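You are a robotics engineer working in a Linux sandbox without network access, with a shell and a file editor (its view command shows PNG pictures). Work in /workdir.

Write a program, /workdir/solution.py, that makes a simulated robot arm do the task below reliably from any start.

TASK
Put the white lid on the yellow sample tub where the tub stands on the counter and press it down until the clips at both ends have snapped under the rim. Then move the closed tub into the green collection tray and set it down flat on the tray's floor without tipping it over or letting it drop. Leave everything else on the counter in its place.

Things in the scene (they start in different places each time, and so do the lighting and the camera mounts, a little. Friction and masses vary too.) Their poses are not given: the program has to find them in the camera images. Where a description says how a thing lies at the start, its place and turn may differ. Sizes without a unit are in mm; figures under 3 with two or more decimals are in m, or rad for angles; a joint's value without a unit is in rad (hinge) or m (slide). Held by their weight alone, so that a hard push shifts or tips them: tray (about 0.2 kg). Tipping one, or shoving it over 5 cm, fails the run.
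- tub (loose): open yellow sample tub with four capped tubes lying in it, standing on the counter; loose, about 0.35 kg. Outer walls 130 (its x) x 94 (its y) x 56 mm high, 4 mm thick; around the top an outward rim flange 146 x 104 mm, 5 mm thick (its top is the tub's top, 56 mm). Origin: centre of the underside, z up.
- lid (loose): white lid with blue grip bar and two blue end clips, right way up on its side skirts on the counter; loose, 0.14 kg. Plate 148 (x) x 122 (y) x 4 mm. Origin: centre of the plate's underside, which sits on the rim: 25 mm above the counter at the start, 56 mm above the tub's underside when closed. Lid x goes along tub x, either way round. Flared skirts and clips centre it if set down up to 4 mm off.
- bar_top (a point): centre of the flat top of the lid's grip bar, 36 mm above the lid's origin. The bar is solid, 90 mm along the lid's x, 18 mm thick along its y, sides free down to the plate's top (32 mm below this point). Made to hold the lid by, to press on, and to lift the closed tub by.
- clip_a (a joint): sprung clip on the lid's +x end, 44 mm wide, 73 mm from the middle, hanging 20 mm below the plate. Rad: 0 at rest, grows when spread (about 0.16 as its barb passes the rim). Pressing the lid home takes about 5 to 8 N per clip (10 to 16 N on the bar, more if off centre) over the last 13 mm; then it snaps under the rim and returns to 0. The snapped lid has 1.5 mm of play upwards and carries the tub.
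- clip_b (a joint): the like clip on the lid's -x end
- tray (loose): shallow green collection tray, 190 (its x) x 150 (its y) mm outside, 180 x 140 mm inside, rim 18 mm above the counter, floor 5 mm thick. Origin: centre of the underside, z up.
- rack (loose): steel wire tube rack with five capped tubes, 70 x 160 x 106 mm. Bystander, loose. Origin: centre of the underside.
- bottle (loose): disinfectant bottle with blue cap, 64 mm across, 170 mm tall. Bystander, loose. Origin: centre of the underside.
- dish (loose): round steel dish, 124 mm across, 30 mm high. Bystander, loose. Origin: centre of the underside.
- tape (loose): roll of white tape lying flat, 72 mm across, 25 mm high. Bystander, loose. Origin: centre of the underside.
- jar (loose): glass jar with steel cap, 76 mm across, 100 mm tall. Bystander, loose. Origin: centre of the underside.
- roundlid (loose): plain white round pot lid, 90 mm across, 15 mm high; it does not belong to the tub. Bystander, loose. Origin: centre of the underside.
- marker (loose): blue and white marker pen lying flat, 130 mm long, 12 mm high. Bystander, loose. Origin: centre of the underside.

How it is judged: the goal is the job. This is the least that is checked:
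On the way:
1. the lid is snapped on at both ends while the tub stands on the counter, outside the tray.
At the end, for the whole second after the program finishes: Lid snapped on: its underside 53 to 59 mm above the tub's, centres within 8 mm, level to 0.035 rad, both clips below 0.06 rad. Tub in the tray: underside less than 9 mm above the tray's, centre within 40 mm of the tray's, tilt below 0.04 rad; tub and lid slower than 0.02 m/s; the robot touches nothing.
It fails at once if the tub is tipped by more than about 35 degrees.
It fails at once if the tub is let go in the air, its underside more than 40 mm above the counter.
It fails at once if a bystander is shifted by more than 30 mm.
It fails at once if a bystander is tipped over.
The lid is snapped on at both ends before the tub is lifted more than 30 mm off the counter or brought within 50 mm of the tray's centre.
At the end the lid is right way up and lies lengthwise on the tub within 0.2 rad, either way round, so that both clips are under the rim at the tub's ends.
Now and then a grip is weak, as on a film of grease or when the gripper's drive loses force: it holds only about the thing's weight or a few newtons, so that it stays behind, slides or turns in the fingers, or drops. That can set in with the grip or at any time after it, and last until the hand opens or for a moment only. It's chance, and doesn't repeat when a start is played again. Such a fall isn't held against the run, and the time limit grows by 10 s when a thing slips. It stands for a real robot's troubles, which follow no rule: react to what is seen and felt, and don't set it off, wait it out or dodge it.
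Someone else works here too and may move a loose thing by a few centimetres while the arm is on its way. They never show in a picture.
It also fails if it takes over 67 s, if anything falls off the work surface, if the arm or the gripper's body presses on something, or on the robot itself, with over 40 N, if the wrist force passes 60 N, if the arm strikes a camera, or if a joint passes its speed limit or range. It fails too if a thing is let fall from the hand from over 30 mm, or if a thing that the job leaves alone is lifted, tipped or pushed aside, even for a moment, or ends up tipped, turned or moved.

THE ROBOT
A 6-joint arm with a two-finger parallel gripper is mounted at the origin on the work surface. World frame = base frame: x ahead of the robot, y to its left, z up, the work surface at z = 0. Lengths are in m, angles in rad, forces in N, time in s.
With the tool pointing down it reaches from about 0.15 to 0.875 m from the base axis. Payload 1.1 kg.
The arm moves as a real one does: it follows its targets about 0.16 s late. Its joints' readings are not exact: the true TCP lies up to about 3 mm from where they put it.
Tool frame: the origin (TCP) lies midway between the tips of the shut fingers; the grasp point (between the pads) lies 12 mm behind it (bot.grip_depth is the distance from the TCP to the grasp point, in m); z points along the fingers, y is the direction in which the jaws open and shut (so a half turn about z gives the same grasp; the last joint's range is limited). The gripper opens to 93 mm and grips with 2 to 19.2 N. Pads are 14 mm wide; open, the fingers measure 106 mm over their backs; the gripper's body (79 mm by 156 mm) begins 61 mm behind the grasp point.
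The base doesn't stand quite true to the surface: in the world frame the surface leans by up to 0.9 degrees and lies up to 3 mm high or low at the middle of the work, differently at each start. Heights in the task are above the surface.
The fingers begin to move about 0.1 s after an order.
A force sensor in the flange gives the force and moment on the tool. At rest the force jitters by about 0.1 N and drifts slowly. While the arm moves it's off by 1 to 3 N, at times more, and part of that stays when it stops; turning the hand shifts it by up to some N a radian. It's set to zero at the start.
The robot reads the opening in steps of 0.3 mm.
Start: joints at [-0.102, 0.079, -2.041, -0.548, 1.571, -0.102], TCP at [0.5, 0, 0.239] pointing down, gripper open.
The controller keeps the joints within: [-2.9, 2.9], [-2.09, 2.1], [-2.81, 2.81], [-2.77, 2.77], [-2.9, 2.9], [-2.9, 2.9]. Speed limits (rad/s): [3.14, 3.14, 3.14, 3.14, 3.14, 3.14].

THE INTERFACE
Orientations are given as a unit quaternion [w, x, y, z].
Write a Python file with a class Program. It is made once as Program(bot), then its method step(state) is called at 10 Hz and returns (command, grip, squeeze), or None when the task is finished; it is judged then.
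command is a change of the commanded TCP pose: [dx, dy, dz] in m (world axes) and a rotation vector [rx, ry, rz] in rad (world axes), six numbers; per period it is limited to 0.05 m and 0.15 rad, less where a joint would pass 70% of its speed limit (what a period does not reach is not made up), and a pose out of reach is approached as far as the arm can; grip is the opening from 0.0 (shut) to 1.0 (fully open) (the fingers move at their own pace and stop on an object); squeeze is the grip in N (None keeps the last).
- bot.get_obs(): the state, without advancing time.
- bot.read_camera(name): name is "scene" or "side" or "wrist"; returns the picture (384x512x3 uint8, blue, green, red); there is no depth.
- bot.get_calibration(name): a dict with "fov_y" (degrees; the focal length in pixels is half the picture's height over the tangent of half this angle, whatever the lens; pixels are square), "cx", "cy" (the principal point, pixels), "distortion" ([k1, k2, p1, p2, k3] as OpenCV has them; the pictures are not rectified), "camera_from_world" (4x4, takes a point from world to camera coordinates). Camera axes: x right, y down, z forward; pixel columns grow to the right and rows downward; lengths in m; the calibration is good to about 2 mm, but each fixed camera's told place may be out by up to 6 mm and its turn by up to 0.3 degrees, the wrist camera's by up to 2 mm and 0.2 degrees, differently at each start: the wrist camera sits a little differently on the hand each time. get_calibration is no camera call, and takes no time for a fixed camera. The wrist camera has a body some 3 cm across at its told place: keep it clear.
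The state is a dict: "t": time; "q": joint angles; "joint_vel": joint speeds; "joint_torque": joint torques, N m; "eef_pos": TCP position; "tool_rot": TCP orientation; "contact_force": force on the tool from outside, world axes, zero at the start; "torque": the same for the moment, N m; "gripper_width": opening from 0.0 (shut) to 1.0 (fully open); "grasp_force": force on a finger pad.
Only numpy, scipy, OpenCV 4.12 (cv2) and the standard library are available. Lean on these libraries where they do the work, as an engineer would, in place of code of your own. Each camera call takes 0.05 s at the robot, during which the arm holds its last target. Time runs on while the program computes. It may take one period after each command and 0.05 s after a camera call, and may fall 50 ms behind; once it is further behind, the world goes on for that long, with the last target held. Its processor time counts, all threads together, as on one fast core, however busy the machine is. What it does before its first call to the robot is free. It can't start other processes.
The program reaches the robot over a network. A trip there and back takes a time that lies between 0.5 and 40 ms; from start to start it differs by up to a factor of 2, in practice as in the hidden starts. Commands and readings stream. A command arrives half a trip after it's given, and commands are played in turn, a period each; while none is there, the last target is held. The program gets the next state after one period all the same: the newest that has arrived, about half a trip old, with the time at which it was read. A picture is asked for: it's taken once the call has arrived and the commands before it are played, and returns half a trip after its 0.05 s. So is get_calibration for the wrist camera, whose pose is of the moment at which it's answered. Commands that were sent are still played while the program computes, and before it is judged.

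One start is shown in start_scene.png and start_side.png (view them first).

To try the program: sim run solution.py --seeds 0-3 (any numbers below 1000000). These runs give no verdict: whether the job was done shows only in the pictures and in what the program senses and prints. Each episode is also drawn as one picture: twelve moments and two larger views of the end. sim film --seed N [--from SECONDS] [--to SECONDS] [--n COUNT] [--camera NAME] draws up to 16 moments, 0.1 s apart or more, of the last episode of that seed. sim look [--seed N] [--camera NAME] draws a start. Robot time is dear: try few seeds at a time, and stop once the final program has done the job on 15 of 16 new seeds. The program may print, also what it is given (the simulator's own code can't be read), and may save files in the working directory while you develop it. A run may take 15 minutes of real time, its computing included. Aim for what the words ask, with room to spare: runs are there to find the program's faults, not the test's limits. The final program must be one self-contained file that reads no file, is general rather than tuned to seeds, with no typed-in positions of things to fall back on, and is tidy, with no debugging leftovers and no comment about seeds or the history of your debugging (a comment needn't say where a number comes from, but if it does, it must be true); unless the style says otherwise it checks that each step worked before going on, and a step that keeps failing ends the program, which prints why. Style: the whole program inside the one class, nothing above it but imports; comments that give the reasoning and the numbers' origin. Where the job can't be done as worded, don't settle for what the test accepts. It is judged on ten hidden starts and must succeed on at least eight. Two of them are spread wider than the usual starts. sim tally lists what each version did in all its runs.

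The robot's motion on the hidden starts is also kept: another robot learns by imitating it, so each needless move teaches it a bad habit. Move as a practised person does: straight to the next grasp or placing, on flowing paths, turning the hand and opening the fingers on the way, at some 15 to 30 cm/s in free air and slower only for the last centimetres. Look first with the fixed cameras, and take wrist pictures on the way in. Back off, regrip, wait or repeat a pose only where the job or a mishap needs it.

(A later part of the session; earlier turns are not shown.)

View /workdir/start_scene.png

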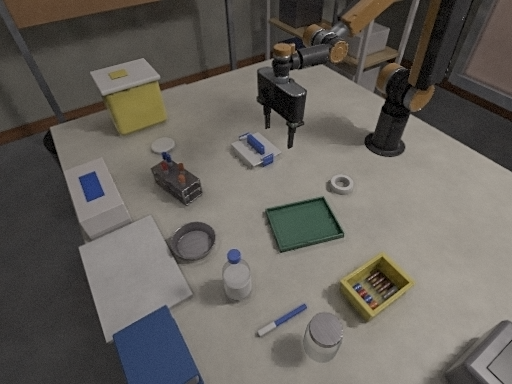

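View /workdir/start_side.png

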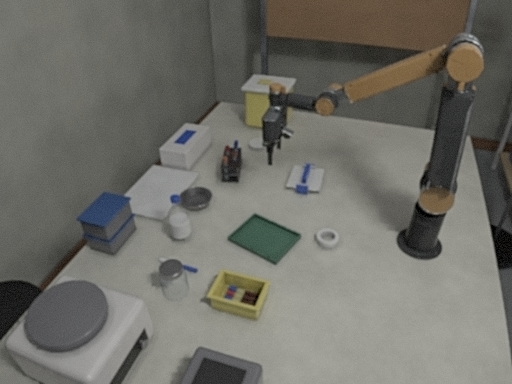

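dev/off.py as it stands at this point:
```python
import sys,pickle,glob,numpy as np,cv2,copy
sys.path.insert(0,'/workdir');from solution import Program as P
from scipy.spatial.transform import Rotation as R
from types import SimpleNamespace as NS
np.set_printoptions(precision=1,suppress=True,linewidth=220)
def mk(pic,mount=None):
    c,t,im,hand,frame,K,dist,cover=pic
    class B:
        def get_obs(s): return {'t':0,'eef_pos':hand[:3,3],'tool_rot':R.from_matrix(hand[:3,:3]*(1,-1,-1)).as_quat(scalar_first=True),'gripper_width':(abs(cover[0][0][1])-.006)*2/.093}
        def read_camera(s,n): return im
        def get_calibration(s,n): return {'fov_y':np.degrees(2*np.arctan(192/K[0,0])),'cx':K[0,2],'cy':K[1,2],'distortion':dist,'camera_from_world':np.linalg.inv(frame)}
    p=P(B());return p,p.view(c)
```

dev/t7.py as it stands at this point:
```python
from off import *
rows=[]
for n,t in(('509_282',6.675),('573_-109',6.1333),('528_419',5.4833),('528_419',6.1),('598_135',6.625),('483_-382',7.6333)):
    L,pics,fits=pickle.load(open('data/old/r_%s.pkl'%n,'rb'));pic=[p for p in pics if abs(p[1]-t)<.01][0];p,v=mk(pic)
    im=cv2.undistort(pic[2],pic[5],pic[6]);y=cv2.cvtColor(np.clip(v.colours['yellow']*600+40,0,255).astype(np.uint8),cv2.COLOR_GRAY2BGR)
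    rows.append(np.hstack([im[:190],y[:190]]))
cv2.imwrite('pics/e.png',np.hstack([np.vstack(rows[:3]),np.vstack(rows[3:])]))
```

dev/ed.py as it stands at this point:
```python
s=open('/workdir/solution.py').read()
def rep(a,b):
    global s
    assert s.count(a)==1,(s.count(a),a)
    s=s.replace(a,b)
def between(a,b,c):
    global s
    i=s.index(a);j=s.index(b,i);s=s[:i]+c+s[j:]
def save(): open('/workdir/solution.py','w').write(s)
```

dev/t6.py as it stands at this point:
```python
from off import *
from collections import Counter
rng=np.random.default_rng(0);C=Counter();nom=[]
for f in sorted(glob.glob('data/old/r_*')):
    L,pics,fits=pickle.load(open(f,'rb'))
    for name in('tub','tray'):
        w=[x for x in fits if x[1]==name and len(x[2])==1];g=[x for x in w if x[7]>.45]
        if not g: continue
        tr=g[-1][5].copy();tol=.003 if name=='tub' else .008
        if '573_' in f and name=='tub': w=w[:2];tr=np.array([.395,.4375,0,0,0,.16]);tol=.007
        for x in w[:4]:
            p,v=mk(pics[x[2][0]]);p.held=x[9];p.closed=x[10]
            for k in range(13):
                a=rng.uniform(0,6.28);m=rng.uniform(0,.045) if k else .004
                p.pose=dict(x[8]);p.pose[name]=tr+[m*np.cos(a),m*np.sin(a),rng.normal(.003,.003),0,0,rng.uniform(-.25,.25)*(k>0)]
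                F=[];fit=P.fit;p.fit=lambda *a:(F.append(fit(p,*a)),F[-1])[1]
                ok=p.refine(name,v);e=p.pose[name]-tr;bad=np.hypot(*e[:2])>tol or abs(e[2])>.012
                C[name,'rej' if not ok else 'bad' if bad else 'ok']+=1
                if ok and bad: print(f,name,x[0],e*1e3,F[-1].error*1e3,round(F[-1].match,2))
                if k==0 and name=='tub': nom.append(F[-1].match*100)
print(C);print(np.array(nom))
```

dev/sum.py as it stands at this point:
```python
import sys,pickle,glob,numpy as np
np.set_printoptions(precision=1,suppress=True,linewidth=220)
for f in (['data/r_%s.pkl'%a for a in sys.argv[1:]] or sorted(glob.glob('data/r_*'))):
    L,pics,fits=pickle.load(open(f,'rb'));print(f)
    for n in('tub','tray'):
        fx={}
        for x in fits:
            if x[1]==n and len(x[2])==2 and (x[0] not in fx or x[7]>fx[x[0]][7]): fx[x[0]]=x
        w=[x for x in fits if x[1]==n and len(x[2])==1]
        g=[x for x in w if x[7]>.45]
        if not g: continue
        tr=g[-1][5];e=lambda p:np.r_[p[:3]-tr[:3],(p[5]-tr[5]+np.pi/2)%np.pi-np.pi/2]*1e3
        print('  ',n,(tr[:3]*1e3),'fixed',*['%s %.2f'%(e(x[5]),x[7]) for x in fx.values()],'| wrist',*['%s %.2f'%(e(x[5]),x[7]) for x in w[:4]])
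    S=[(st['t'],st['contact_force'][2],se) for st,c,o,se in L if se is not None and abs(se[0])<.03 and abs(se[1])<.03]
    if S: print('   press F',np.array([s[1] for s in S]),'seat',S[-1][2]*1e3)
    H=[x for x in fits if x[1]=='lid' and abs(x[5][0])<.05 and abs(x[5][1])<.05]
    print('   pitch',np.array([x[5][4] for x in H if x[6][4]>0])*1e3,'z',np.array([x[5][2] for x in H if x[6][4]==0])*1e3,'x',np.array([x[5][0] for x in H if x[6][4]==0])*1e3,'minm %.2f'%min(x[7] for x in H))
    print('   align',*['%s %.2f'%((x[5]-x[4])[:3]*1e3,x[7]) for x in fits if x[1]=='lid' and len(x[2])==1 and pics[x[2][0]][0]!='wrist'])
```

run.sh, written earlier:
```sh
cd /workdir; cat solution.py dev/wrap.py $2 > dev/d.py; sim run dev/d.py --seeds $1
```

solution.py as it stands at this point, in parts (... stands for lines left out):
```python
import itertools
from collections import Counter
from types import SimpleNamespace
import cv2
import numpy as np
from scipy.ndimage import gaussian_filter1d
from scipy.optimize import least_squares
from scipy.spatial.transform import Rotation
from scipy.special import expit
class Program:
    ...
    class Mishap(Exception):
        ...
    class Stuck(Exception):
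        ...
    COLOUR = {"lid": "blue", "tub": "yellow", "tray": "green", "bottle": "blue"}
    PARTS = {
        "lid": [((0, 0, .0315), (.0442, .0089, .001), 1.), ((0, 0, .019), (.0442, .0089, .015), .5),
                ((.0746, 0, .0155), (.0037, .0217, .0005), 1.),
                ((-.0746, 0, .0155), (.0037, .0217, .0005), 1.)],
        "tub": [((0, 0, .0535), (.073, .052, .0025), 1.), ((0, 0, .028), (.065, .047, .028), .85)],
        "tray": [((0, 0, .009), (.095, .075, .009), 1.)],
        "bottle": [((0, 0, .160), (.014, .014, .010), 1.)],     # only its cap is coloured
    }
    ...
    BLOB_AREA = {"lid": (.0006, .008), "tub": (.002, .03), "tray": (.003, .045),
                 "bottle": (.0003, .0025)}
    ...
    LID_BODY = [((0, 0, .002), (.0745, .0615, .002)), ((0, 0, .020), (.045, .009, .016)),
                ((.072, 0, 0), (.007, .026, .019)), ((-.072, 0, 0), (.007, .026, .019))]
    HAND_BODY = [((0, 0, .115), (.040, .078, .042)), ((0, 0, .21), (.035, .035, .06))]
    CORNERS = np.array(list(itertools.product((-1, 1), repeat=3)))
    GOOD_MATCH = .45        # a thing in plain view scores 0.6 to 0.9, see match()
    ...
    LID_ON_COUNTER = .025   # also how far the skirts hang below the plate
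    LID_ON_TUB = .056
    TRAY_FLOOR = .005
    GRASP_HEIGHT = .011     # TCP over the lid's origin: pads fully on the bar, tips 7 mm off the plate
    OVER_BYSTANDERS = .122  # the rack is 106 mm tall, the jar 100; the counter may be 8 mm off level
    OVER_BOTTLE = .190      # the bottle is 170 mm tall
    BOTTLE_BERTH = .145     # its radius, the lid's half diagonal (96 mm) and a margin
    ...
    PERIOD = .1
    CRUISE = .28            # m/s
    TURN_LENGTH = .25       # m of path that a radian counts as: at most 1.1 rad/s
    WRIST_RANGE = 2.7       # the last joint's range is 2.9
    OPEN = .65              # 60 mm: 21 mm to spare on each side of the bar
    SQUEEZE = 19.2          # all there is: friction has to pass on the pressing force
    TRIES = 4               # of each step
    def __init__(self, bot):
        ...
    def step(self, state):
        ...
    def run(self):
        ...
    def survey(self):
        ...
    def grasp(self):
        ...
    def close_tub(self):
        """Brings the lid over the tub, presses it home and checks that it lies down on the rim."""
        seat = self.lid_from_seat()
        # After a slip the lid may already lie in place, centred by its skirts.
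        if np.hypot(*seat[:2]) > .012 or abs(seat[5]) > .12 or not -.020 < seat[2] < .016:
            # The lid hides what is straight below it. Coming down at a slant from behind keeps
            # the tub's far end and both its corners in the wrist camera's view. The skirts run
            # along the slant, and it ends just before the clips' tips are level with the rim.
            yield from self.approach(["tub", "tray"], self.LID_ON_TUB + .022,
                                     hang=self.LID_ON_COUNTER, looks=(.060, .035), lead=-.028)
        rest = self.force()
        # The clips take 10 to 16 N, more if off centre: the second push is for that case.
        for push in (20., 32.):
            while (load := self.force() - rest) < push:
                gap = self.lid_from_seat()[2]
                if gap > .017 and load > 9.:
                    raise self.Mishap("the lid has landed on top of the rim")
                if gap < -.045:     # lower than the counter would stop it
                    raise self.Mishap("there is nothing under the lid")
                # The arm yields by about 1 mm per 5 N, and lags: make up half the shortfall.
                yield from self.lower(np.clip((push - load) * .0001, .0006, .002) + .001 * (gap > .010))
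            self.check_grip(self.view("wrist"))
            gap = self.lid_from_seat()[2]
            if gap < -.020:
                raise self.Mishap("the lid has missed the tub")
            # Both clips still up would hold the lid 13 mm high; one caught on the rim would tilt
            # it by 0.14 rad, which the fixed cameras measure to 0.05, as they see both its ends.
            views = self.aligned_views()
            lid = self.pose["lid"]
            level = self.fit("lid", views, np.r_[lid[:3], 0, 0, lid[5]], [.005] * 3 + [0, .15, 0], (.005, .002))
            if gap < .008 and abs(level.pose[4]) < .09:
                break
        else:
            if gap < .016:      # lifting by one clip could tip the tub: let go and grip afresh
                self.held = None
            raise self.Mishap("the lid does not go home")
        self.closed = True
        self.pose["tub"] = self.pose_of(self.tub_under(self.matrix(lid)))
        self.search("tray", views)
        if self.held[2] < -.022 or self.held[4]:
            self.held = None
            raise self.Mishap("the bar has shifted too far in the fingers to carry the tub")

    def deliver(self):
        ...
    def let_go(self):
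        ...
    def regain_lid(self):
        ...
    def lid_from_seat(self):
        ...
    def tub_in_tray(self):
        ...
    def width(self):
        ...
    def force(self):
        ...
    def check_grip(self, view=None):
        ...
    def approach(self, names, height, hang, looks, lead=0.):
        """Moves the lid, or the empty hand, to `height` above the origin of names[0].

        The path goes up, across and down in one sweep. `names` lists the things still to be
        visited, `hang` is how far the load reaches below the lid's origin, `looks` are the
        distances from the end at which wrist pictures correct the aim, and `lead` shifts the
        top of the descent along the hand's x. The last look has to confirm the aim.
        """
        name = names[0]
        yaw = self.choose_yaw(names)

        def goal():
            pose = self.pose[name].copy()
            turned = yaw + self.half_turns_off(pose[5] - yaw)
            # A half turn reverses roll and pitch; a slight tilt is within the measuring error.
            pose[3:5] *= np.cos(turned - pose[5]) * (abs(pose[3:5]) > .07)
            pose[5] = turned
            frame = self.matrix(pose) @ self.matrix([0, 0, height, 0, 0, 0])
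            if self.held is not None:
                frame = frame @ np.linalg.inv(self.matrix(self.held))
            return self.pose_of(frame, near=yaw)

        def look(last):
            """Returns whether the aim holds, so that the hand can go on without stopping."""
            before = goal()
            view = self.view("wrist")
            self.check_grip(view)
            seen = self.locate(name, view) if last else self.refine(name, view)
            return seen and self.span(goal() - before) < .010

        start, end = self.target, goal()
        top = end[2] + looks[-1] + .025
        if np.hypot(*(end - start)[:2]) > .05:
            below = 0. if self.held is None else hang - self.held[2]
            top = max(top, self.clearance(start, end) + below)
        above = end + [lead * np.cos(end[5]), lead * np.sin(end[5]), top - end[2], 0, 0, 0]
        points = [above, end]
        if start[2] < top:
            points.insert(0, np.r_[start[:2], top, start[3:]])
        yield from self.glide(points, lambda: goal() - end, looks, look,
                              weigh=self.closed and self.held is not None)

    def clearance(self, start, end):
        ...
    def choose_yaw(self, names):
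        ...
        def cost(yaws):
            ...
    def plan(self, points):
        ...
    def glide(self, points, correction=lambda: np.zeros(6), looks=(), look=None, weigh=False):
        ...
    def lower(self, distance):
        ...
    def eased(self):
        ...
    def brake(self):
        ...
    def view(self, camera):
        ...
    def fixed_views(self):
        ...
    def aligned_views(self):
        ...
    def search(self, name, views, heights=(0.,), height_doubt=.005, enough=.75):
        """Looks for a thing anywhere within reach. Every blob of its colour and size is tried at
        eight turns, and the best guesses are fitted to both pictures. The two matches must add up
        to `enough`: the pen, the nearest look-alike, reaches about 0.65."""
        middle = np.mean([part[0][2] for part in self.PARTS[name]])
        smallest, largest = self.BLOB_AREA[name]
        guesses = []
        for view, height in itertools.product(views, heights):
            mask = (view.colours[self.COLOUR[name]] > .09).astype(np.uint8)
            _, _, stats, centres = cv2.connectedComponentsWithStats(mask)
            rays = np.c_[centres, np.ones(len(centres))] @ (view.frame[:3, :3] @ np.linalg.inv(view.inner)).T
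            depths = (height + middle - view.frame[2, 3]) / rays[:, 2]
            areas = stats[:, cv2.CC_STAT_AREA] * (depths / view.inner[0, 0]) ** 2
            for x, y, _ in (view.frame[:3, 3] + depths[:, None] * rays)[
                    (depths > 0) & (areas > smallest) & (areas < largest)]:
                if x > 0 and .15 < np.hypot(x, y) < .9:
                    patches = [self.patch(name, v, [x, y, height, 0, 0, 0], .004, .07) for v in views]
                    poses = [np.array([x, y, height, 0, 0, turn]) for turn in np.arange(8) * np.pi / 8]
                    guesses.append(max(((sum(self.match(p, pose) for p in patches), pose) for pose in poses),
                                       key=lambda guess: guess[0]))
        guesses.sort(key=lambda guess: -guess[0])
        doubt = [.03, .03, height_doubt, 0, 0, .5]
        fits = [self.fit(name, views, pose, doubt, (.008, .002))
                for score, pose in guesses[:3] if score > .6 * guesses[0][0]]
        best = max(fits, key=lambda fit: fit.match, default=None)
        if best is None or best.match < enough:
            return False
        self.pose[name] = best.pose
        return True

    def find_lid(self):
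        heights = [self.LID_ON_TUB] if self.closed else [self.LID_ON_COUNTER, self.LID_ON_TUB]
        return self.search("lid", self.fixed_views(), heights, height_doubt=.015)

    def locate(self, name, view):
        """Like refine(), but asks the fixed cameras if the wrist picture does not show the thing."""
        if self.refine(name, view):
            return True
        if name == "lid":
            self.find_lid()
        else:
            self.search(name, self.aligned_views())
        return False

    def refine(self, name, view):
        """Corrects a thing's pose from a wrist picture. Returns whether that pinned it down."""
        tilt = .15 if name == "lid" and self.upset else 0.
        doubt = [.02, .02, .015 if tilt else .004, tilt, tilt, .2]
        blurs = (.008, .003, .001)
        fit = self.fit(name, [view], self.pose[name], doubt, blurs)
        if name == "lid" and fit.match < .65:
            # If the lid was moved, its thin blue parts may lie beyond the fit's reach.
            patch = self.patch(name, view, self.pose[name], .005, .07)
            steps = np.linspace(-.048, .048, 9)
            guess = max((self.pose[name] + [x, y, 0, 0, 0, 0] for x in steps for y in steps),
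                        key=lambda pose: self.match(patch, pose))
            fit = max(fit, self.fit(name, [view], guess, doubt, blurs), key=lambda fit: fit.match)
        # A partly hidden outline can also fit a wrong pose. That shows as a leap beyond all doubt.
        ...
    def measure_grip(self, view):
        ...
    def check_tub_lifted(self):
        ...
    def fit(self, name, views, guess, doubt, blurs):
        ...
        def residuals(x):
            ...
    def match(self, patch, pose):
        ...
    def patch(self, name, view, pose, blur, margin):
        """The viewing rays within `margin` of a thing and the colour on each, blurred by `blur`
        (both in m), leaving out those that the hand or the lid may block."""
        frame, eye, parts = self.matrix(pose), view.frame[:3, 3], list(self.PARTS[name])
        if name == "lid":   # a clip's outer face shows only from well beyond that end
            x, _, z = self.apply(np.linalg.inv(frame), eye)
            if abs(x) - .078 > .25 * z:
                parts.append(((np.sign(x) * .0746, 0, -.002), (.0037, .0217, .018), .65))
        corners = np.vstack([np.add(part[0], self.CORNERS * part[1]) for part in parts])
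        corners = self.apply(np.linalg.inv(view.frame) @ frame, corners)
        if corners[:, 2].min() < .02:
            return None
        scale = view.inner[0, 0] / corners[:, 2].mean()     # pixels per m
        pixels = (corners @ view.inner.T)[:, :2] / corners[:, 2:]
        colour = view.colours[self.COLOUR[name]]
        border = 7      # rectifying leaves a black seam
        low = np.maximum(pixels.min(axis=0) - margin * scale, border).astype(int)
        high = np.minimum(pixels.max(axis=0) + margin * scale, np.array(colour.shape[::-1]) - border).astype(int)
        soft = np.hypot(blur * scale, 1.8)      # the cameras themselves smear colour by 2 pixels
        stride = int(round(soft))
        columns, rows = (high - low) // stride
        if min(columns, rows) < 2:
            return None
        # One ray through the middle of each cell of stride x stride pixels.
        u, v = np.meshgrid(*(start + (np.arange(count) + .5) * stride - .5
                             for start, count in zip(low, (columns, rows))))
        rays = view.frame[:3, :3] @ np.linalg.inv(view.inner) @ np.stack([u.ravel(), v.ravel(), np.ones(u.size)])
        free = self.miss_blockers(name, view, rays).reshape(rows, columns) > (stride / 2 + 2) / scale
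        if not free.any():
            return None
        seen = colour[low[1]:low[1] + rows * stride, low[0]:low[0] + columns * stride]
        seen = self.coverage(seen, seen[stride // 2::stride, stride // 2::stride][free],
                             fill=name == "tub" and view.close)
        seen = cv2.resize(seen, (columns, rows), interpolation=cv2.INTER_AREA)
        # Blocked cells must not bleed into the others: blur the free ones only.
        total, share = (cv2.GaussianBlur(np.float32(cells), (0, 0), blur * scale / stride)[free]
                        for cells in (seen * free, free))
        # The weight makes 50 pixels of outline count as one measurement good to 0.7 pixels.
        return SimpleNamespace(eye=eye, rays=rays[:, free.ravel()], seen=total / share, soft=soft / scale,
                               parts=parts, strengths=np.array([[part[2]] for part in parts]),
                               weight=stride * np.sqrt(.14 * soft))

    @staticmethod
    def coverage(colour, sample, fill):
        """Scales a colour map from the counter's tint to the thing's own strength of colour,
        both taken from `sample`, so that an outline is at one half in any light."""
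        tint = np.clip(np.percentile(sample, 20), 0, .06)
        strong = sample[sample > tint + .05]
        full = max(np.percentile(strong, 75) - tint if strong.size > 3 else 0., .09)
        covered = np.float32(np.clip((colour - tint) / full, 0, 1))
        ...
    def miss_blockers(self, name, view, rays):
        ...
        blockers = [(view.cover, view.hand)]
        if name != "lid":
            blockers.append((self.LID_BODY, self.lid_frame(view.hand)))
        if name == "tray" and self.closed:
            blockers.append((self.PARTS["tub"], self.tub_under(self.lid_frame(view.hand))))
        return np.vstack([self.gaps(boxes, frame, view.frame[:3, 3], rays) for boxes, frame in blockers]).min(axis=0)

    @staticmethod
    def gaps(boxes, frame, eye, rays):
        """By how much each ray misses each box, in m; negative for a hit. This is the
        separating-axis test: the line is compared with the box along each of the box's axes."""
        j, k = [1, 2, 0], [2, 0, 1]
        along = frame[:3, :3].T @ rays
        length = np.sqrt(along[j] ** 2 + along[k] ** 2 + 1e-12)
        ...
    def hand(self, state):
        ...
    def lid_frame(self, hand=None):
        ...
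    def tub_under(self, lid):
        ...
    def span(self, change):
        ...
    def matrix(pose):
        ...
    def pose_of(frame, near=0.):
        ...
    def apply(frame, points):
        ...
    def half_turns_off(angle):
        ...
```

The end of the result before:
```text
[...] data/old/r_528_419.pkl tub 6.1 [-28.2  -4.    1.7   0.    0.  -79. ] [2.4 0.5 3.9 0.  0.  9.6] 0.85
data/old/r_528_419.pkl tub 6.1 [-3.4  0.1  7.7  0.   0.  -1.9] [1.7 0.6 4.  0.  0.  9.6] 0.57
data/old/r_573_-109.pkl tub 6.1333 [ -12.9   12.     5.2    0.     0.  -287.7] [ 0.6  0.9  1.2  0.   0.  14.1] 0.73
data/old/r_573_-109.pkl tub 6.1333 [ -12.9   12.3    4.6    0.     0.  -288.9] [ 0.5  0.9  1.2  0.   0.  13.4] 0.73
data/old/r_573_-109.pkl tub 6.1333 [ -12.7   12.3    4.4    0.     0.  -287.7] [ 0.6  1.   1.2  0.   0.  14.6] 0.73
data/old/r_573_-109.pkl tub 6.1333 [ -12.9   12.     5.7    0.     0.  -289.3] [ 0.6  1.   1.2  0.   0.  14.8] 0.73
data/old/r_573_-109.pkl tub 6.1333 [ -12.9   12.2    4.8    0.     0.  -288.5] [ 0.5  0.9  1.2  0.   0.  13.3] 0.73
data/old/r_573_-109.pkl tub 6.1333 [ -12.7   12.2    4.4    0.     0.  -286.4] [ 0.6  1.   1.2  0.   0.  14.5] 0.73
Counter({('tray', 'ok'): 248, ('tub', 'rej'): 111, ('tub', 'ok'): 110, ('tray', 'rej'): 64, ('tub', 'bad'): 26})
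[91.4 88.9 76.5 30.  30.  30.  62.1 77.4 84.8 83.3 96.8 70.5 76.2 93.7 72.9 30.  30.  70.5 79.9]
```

```bash
cd /workdir; cat > dev/t7.py <<'E'
from off import *
rows=[]
for n,t in(('509_282',6.675),('573_-109',6.1333),('528_419',5.4833),('528_419',6.1)):
    L,pics,fits=pickle.load(open('data/old/r_%s.pkl'%n,'rb'));x=[x for x in fits if x[1]=='tub' and abs(x[0]-t)<.01][0];pic=pics[x[2][0]];p,v=mk(pic)
    tr=[x for x in fits if x[1]=='tub' and len(x[2])==1][-1][5].copy()
    if '573' in n: tr=np.array([.395,.4375,0,0,0,.16])
    p.held=x[9];p.pose=dict(x[8]);im=cv2.resize(cv2.undistort(pic[2],pic[5],pic[6]),None,fx=2,fy=2)
    for bl,col in((None,(0,255,0)),((.001,),(255,0,0)),((.003,),(255,0,255)),((.008,),(0,255,255)),((.008,.003,.001),(0,0,255))):
        ft=p.fit('tub',[v],tr,[.02,.02,.004,0,0,.2],bl) if bl else None;q=ft.pose if bl else tr
        print(n,bl,(q-tr)*1e3,ft and ft.error*1e3,ft and ft.match)
        for b in P.PARTS['tub'][:1]:
            c=P.apply(np.linalg.inv(v.frame)@P.matrix(q),np.add(b[0],P.CORNERS*b[1]));uv=(c@v.inner.T)[:,:2]/c[:,2:]*2+.5
            cv2.polylines(im,[cv2.convexHull((uv*16).astype(np.int32))],True,col,1,cv2.LINE_AA,4)
    rows.append(im[:400])
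cv2.imwrite('pics/e.png',np.hstack([np.vstack(rows[:2]),np.vstack(rows[2:])]))
E
python3 dev/t7.py
```

View /workdir/pics/e.png

```text
509_282 None [0. 0. 0. 0. 0. 0.] None None
509_282 (0.001,) [  0.2  -1.   -1.1   0.    0.  -17.4] [ 0.6  2.6  2.3  0.   0.  34.5] 0.77148557
509_282 (0.003,) [  1.6  -1.1  -0.2   0.    0.  -38.6] [ 1.1  2.9  2.4  0.   0.  38.6] 0.7711119
509_282 (0.008,) [  15.9   17.4    3.5    0.     0.  -439.5] [ 1.3  0.4  1.8  0.   0.  17.9] 0.76957816
509_282 (0.008, 0.003, 0.001) [   3.    14.2    4.5    0.     0.  -244. ] [ 0.9  0.5  1.4  0.   0.  14. ] 0.77391773
573_-109 None [0. 0. 0. 0. 0. 0.] None None
573_-109 (0.001,) [  0.3   0.8   1.    0.    0.  -61.7] [17.3  2.2  1.7  0.   0.  34.3] 0.6967957
573_-109 (0.003,) [  1.9   1.5   1.9   0.    0.  -78.6] [14.5  1.9  1.8  0.   0.  38.3] 0.6982419
573_-109 (0.008,) [  1.9   7.9  -6.4   0.    0.  -47.7] [ 2.3  1.8  2.3  0.   0.  47.2] 0.6245509
573_-109 (0.008, 0.003, 0.001) [  0.2   0.8   1.    0.    0.  -61.8] [15.8  2.   1.7  0.   0.  34.2] 0.6964013
528_419 None [0. 0. 0. 0. 0. 0.] None None
528_419 (0.001,) [-1.4 -0.4 -1.7  0.   0.  -6.3] [ 4.9 19.2  1.5  0.   0.  35.8] 0.9683526
528_419 (0.003,) [-1.4 -2.2 -1.4  0.   0.   1.6] [ 4.  13.8  1.5  0.   0.  39.6] 0.97280073
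528_419 (0.008,) [ -0.6 -11.6  -0.4   0.    0.   37.9] [ 3.7 11.1  1.4  0.   0.  44.5] 0.97073776
528_419 (0.008, 0.003, 0.001) [-1.4 -0.4 -1.7  0.   0.  -6.3] [ 4.9 19.2  1.5  0.   0.  35.8] 0.9683525
528_419 None [0. 0. 0. 0. 0. 0.] None None
528_419 (0.001,) [-0.1  1.1 -1.8  0.   0.  -0.9] [0.9 0.4 2.1 0.  0.  8.2] 0.7048502
528_419 (0.003,) [-0.3  2.  -3.9  0.   0.   4. ] [1.1 0.5 2.5 0.  0.  9.1] 0.7733619
528_419 (0.008,) [-1.2  5.3 -9.1  0.   0.   8.2] [ 1.4  0.6  2.7  0.   0.  12.7] 0.3
528_419 (0.008, 0.003, 0.001) [-0.   1.1 -1.9  0.   0.  -2.1] [0.9 0.5 2.  0.  0.  9.1] 0.7522729
```

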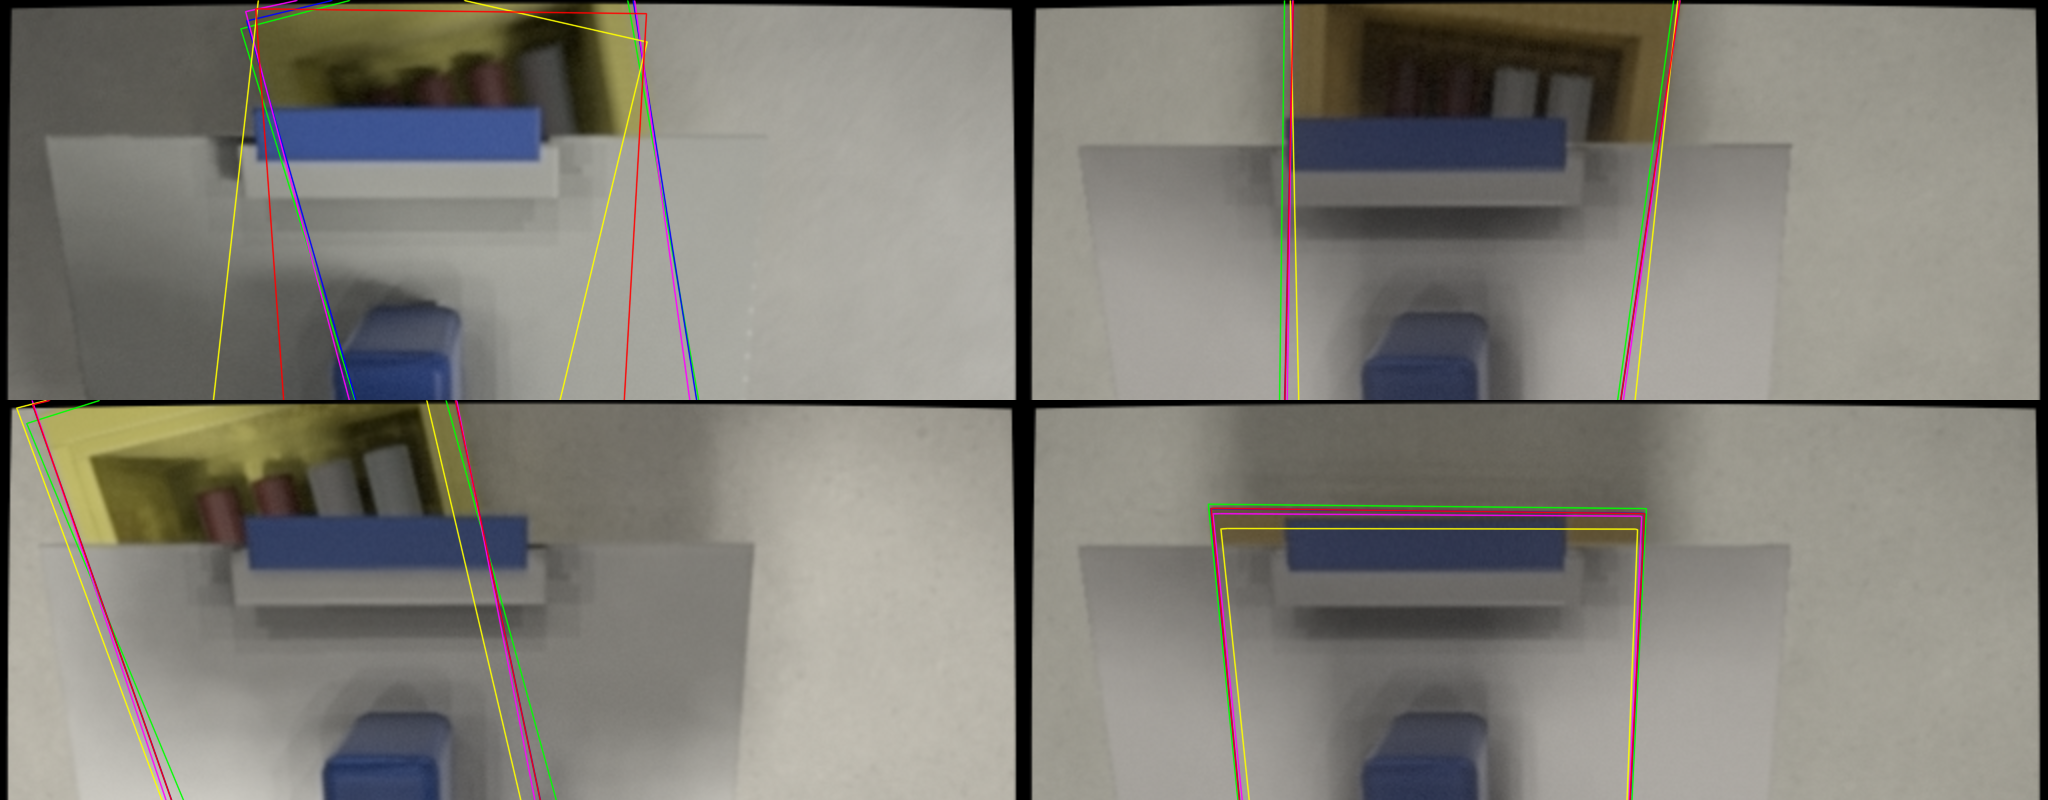

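```bash
cd /workdir; python3 - <<'E'
import sys;sys.path.insert(0,'dev')
from ed import *
rep('''            return False
        self.pose[name] = fit.pose
        return True

    def measure_grip''','''            return False
        if name != "lid" and not self.end_explained(name, view, fit.pose):
            return False
        self.pose[name] = fit.pose
        return True

    def end_explained(self, name, view, pose):
        """Of tub and tray only a strip shows beyond the lid. A fit to it counts if the thing's
        end is within the picture and hardly any of its colour is left outside the model."""
        frame, patch = self.matrix(pose), self.patch(name, view, pose, .001, .05)
        if patch is None or self.project(patch.parts, frame, view)[0][:, 1].min() < 12:
            return False
        outside = self.gaps(patch.parts, frame, patch.eye, patch.rays).min(axis=0) > .004
        coloured = patch.seen > .5
        return (coloured & outside).sum() < .06 * coloured.sum()

    def measure_grip''')
between('''        corners = np.vstack([np.add(part[0]''','''        colour = view.colours[self.COLOUR[name]]
        border''','''        pixels, depths = self.project(parts, frame, view)
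        if depths.min() < .02:
            return None
        scale = view.inner[0, 0] / depths.mean()    # pixels per m
''')
rep('''    @staticmethod
    def coverage(''','''    def project(self, boxes, frame, view):
        """The pixels and depths of the boxes' corners."""
        corners = np.vstack([np.add(box[0], self.CORNERS * box[1]) for box in boxes])
        corners = self.apply(np.linalg.inv(view.frame) @ frame, corners) @ view.inner.T
        return corners[:, :2] / corners[:, 2:], corners[:, 2]

    @staticmethod
    def coverage(''')
rep("looks=(.060, .035), lead=-.028","looks=(.058, .030), lead=-.028")
between('''        def look(last):''','''        top = end[2]''','''        def look(last):
            """Returns whether the aim holds, so that the hand can go on without stopping."""
            nonlocal peek
            before = goal()
            view = self.view("wrist")
            self.check_grip(view)
            seen = self.locate(name, view) if last else self.refine(name, view)
            # If even the last look shows too little past the lid, try from a little further on.
            peek = np.sign(lead) * next(peeks) if last and not seen else 0.
            return seen and self.span(goal() - before) < .010

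        peek, peeks = 0., itertools.cycle((.004, .014, -.008, .022))
        start, end = self.target, goal()
        forward = np.array([np.cos(end[5]), np.sin(end[5]), 0, 0, 0, 0])
''')
rep("above = end + [lead * np.cos(end[5]), lead * np.sin(end[5]), top - end[2], 0, 0, 0]\n        points = [above, end]","points = [end + lead * forward + [0, 0, top - end[2], 0, 0, 0], end]")
rep("lambda: goal() - end, looks","lambda: goal() - end + peek * forward, looks")
save()
E
python3 dev/t6.py | tail -12; rm data/r_*; bash dev/run.sh 10-10 dev/moved.py;  bash dev/run.sh 14-17 dev/moved.py; python3 dev/sum.py | grep -v align
```

```text
data/old/r_483_-382.pkl tub 7.6333 [  6.7 -15.6  -0.    0.    0.  -35.9] [0.8 1.5 3.4 0.  0.  8. ] 0.79
data/old/r_483_-382.pkl tub 7.6333 [ 12.4 -26.5   1.7   0.    0.  -49.5] [0.7 1.4 3.3 0.  0.  8.6] 0.78
data/old/r_483_-382.pkl tub 7.6333 [  8.9 -19.8   2.5   0.    0.  -40.1] [1.2 2.3 3.8 0.  0.  8. ] 0.78
data/old/r_528_419.pkl tub 6.1 [-3.4  0.1  7.7  0.   0.  -1.9] [1.7 0.6 4.  0.  0.  9.6] 0.57
Counter({('tray', 'ok'): 224, ('tub', 'rej'): 156, ('tray', 'rej'): 88, ('tub', 'ok'): 87, ('tub', 'bad'): 4})
[91.4 88.9 76.5 30.  30.  30.  62.1 77.4 84.8 83.3 96.8 70.5 76.2 93.7 72.9 30.  30.  70.5 79.9]
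seed 10: ran (17.57 s, 0.53 s of it while the program computed)
  peaks (forces smoothed over 0.04 s; joint_speed as a share of its limit): {'wrist_N': 23.28, 'joint_speed': 0.31}
  printed:
    fake lid 0.044 1.28
    fake tub 0.044 1.85
    fake tray 0.027 1.29
    Done: the closed tub stands in the tray.
    log 572_-109
seed 10 drawn, picture: /workdir/pics/film_31_10.png
1 run
seed 14: ran (18.17 s, 0.62 s of it while the program computed)
  peaks (forces smoothed over 0.04 s; joint_speed as a share of its limit): {'wrist_N': 21.12, 'joint_speed': 0.25}
  printed:
    fake lid 0.039 3.71
    fake tub 0.039 4.66
    fake tray 0.041 3.54
    Done: the closed tub stands in the tray.
    log 537_312
seed 15: ran (22.18 s, 0.57 s of it while the program computed)
  peaks (forces smoothed over 0.04 s; joint_speed as a share of its limit): {'wrist_N': 29.74, 'joint_speed': 0.29}
  printed:
    fake lid 0.025 1.88
    fake tub 0.027 3.92
    fake tray 0.042 2.35
    Done: the closed tub stands in the tray.
    log 606_83
seed 16: ran (37.24 s, 0.92 s of it while the program computed)
  peaks (forces smoothed over 0.04 s; joint_speed as a share of its limit): {'wrist_N': 27.14, 'joint_speed': 0.38}; upsets: ['lid was moved 20 mm at 0.8 s']
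  printed:
    fake lid 0.039 -1.64
    fake tub 0.039 3.63
    22.1 s, closing the tub: the wrist camera does not confirm the aim
    fake tray 0.026 3.71
    Done: the closed tub stands in the tray.
    log 620_51
seed 17: ran (32.46 s, 1.95 s of it while the program computed)
  peaks (forces smoothed over 0.04 s; joint_speed as a share of its limit): {'wrist_N': 20.91, 'joint_speed': 0.28}
  printed:
    fake lid 0.036 0.8
    fake tub 0.037 2.97
    9.8 s, closing the tub: the bar has shifted too far in the fingers to carry the tub
    fake tray 0.045 6.05
    19.3 s, setting the tub into the tray: the wrist camera does not confirm the aim
    23.2 s, setting the tub into the tray: the wrist camera does not confirm the aim
    27.0 s, setting the tub into the tray: the wrist camera does not confirm the aim
    31.0 s, setting the tub into the tray: the wrist camera does not confirm the aim
    Stopped: setting the tub into the tray failed 4 times.
    log 502_302
seed 14 drawn, picture: /workdir/pics/film_35_14.png
seed 15 drawn, picture: /workdir/pics/film_35_15.png
seed 16 drawn, picture: /workdir/pics/film_35_16.png
seed 17 drawn, picture: /workdir/pics/film_35_17.png
4 run
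data/r_502_302.pkl
   tub [ 493.6 -338.7   -3. ] fixed [  2.    1.2   2.1 -13.1] 1.52 [ -5.6  -0.1  -2.6 -71.5] 1.22 [ 2.2  2.   4.9 -8.6] 1.32 | wrist [ -59.5   12.4   -2.  -154.1] 0.43 [ -27.8   31.6   15.  -522.3] 0.46 [0. 0. 0. 0.] 0.85
   tray [506.8  74.7  -7.1] fixed [  4.8  -3.4   6.5 -13.2] 1.69 [  3.   -0.3   1.2 -15.2] 1.68 [  3.4  -3.9   6.4 -13.2] 1.70 [  4.4  -2.2   7.1 -13.9] 1.70 [  6.4   0.9  -0.5 -10.3] 1.63 [  4.2  -2.2   9.9 -11.1] 1.63 [  3.8  -2.7   8.9 -12.6] 1.68 [  3.6   3.8   0.3 -11.9] 1.56 [  3.6  -1.8   8.8 -13.2] 1.65 [ 3.9 -2.4  9.1 -9.4] 1.67 [  4.3  -2.1   9.4 -10.3] 1.66 [  4.1  -2.    9.  -13.1] 1.67 [  4.3   1.2   2.2 -17.8] 1.58 [  4.   -2.4   9.5 -10.9] 1.66 [  3.9  -2.3   8.6 -14.1] 1.66 [  3.3   0.8   1.6 -20.2] 1.56 | wrist [  3.   -0.3   1.2 -15.2] 0.30 [ 28.1 -13.9   7.  -91.8] 0.30 [37.6 -3.8  7.  11.3] -0.00 [  0.6   2.2   2.  -27.7] 0.82
   press F [-1.2 -0.6 -0.8 -1.1 -2.  -0.3 -0.1  1.9  3.6  0.6 -0.   4.7  8.4 14.1 16.5 17.5 19.1] seat [  -9.6    0.8  -15.4   -7.9 -237.2  -18.5]
   pitch [ -66.6  -41.8  -32.3  -47.7 -222.   -40.5  -51.3 -220.4  -81.1 -243.6  -92.3 -253.9  -88.9 -245.   -85.3 -244.   -90.  -245.5  -92.6 -246.9  -91.9 -247.   -92.1 -225.2  -83.5 -246.6  -88.9 -244.8  -92.9 -225.1] z [-11.3 -10.1 -10.  -11.3 -24.2 -11.3 -11.4 -26.2 -12.2 -32.7 -12.3 -31.8 -12.2 -32.4 -12.7 -32.7 -12.5 -32.5 -11.8 -32.6 -12.4 -32.5 -12.3 -25.7 -12.2 -32.6 -12.4 -32.5 -12.4 -25.8] x [-0.2 -0.3 -0.2 -0.5  4.9 -1.4 -1.5  3.8 -1.4  3.2 -1.4  3.6 -1.5  3.2 -1.4  3.2 -1.4  3.2 -1.5  3.3 -1.4  3.3 -1.4  4.  -1.5  3.3 -1.4  3.2 -1.4  4. ] minm 0.50
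data/r_537_312.pkl
   tub [624.4 -64.1  -1.9] fixed [2.4 5.6 5.6 5.2] 1.43 [ 0.9 -0.7  0.4 -5.7] 1.40 [ 1.3  0.9  2.  13.2] 1.19 | wrist [   24.7    14.6   -14.5 -1156.1] 0.89 [   26.2    22.5   -59.3 -1556. ] 0.88 [0. 0. 0. 0.] 0.88
   tray [ 414.4 -428.7   -4.1] fixed [ 0.1 -0.5  3.7 25.3] 1.53 [   0.4  -18.4   -1.2 1201.9] 1.40 [-0.5 -8.4 -0.7 -4.2] 1.45 | wrist [ 1.1 -2.  -0.5 24. ] 0.83 [-12.5   5.  -25.  642.7] 0.74 [-0.4 -0.2  0.9  0.3] 0.69 [-0.9 -0.4  1.4  1.3] 0.66
   press F [-2.  -1.1 -1.4 -1.4 -1.1 -0.6 -0.   1.2  3.2  2.9  2.   4.2  4.   9.3 14.1 16.6 18.5] seat [  3.7  -0.9  -2.6  -2.9 -14.    5.2]
   pitch [-95.1  38.5  23.4 -12.7 -33.4 -24.7 -29.3  21.9 -24.5] z [-11.8 -12.3 -12.8 -13.4 -13.  -12.3 -12.7 -12.2 -11.9] x [-1.4 -1.4 -1.5 -1.7 -1.7 -1.5 -1.6 -1.5 -1.4] minm 0.72
data/r_572_-109.pkl
   tub [392.8 436.4   1.1] fixed [1.1 2.2 1.1 0.1] 1.34 [2.9 1.3 3.  3.4] 1.35 [ 4.7 -1.8  2.5 36.1] 1.10 | wrist [ 32.5  -4.9 -31.  992.1] 0.88 [  30.3   -3.5  -69.9 1486.4] 0.86 [0. 0. 0. 0.] 0.78
   tray [ 545.3 -315.3   -8.4] fixed [-1.1  0.7  4.4  0.5] 1.62 [-2.8 -8.9  1.3 11.9] 1.59 | wrist [ 0.4 -0.3  0.1 -2.4] 0.87 [-0.1 -0.5 -0.7  1.7] 0.84 [-0.5 -0.5  0.8  1.5] 0.87 [0. 0. 0. 0.] 0.86
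   press F [-1.6 -1.7 -1.3 -1.1 -0.6 -0.5 -0.3  1.3  4.7  3.3 -0.8  2.3  4.2 10.6 13.6 16.2 18.1 19.9] seat [  4.5   2.4  -2.7   9.4 -15.3  -1.1]
   pitch [42.6 32.1 27.5 32.2 43.8 33.9 32.7 30.2] z [-13.  -13.8 -14.8 -15.5 -15.1 -13.2 -12.8 -12.5] x [ 0.  -0.  -0.1 -0.2 -0.1 -0.1 -0.   0.1] minm 0.74
data/r_606_83.pkl
   tub [ 358.  -269.9   -6.5] fixed [ -4.6   4.9   2.1 -52.5] 1.50 [   0.1   16.5    6.8 -121. ] 1.35 [ 3.6  3.2  3.7 30.5] 1.25 | wrist [  -7.1   -2.8    6.8 -386.6] 0.30 [ 0.7 -0.1 -1.2 -7.3] 0.93 [0. 0. 0. 0.] 0.72
   tray [426.3 341.9  -3.2] fixed [-4.  -5.2 -4.2  7.7] 1.57 [-1.1 -5.7 -3.9  8.6] 1.58 [   5.2   -9.3   -0.2 1378.6] 0.95 [-2.8 -2.5  6.7  8.6] 1.53 | wrist [-15.3  -4.7  -6.7  15.3] 0.93 [  24.1    5.8  -43.5 1247. ] 0.76 [  21.   -12.8  -13.8 1497.8] 0.79 [-0.  -0.4  1.1 -0.9] 0.69
   press F [-0.5 -0.4 -0.7 -0.9 -0.5 -0.5  1.6  4.5  4.  -0.4  2.9 15.3 24.9] seat [  1.1  -3.1   0.4 -11.8  -4.1   7.8]
   pitch [ -41.  -108.6  -92.5  -39.5  -62.4  -19.5  -26.1   28.8  -49.9  -74.1] z [ -9.  -10.3 -10.7 -10.   -8.8  -8.9  -9.1  -9.6  -9.7 -10.6] x [-1.5 -1.7 -1.7 -1.7 -1.5 -1.4 -1.4 -1.4 -1.5 -1.6] minm 0.71
data/r_620_51.pkl
   tub [336.6 270.1  -2.1] fixed [ 8.1 -0.1  8.  -3.3] 1.34 [ 3.6  0.2  6.1 10.8] 1.38 [    4.      7.9    -3.  -1409.4] 1.04 [  13.     6.5    6.3 1311. ] 1.05 [  10.1    7.6    2.8 1393.6] 1.06 [    1.     17.1     6.8 -1165.7] 1.07 [  12.8    3.4    4.2 1306.9] 1.10 [ 14.    8.5   9.8 881. ] 1.09 [-3.6 -0.8 -0.1 20.2] 1.39 | wrist [ -19.3   -7.7    9.  -256.6] 0.73 [ -15.8  -12.1    3.8 -154.7] 0.70 [   -0.4     9.     -2.9 -1362.8] 0.30 [  20.4    4.     5.  1276.5] 0.28
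   tray [ 427.8 -365.4   -3.3] fixed [ 1.9  6.7 10.1 18.8] 1.57 [-6.9  2.4  4.4 28.7] 1.64 [-0.  -2.2  7.6 14.1] 1.49 [-0.1  0.1  7.  23.2] 1.32 | wrist [-10.4  -7.    4.3 111.1] 0.30 [ -9.5 -11.7   4.4  94.7] 0.30 [-0.3  0.9  3.5  6.2] 0.71 [-1.   0.9  1.9  9.1] 0.77
   press F [-1.3 -1.3 -0.7 -1.2 -0.6 -1.2  1.1  2.9  2.1  1.   1.3 -0.9 12.7 21.9] seat [ 2.3 -1.3  0.3  4.1  7.9 -1.7]
   pitch [  13.7   34.2   45.1  -37.9   44.    35.7  -24.7  -33.8  -49.9   37.3  -18.9  -20.5  -89.2 -166.3  -85.4  -73.7] z [-12.7 -10.7 -10.6 -11.4 -12.1 -12.5 -11.2 -12.2 -12.5 -13.3 -14.9 -12.5 -12.  -12.2 -11.7 -11.8] x [0.3 0.3 0.4 0.3 0.2 0.2 0.2 0.3 0.3 0.2 0.  0.4 0.3 0.3 0.4 0.3] minm 0.70
```

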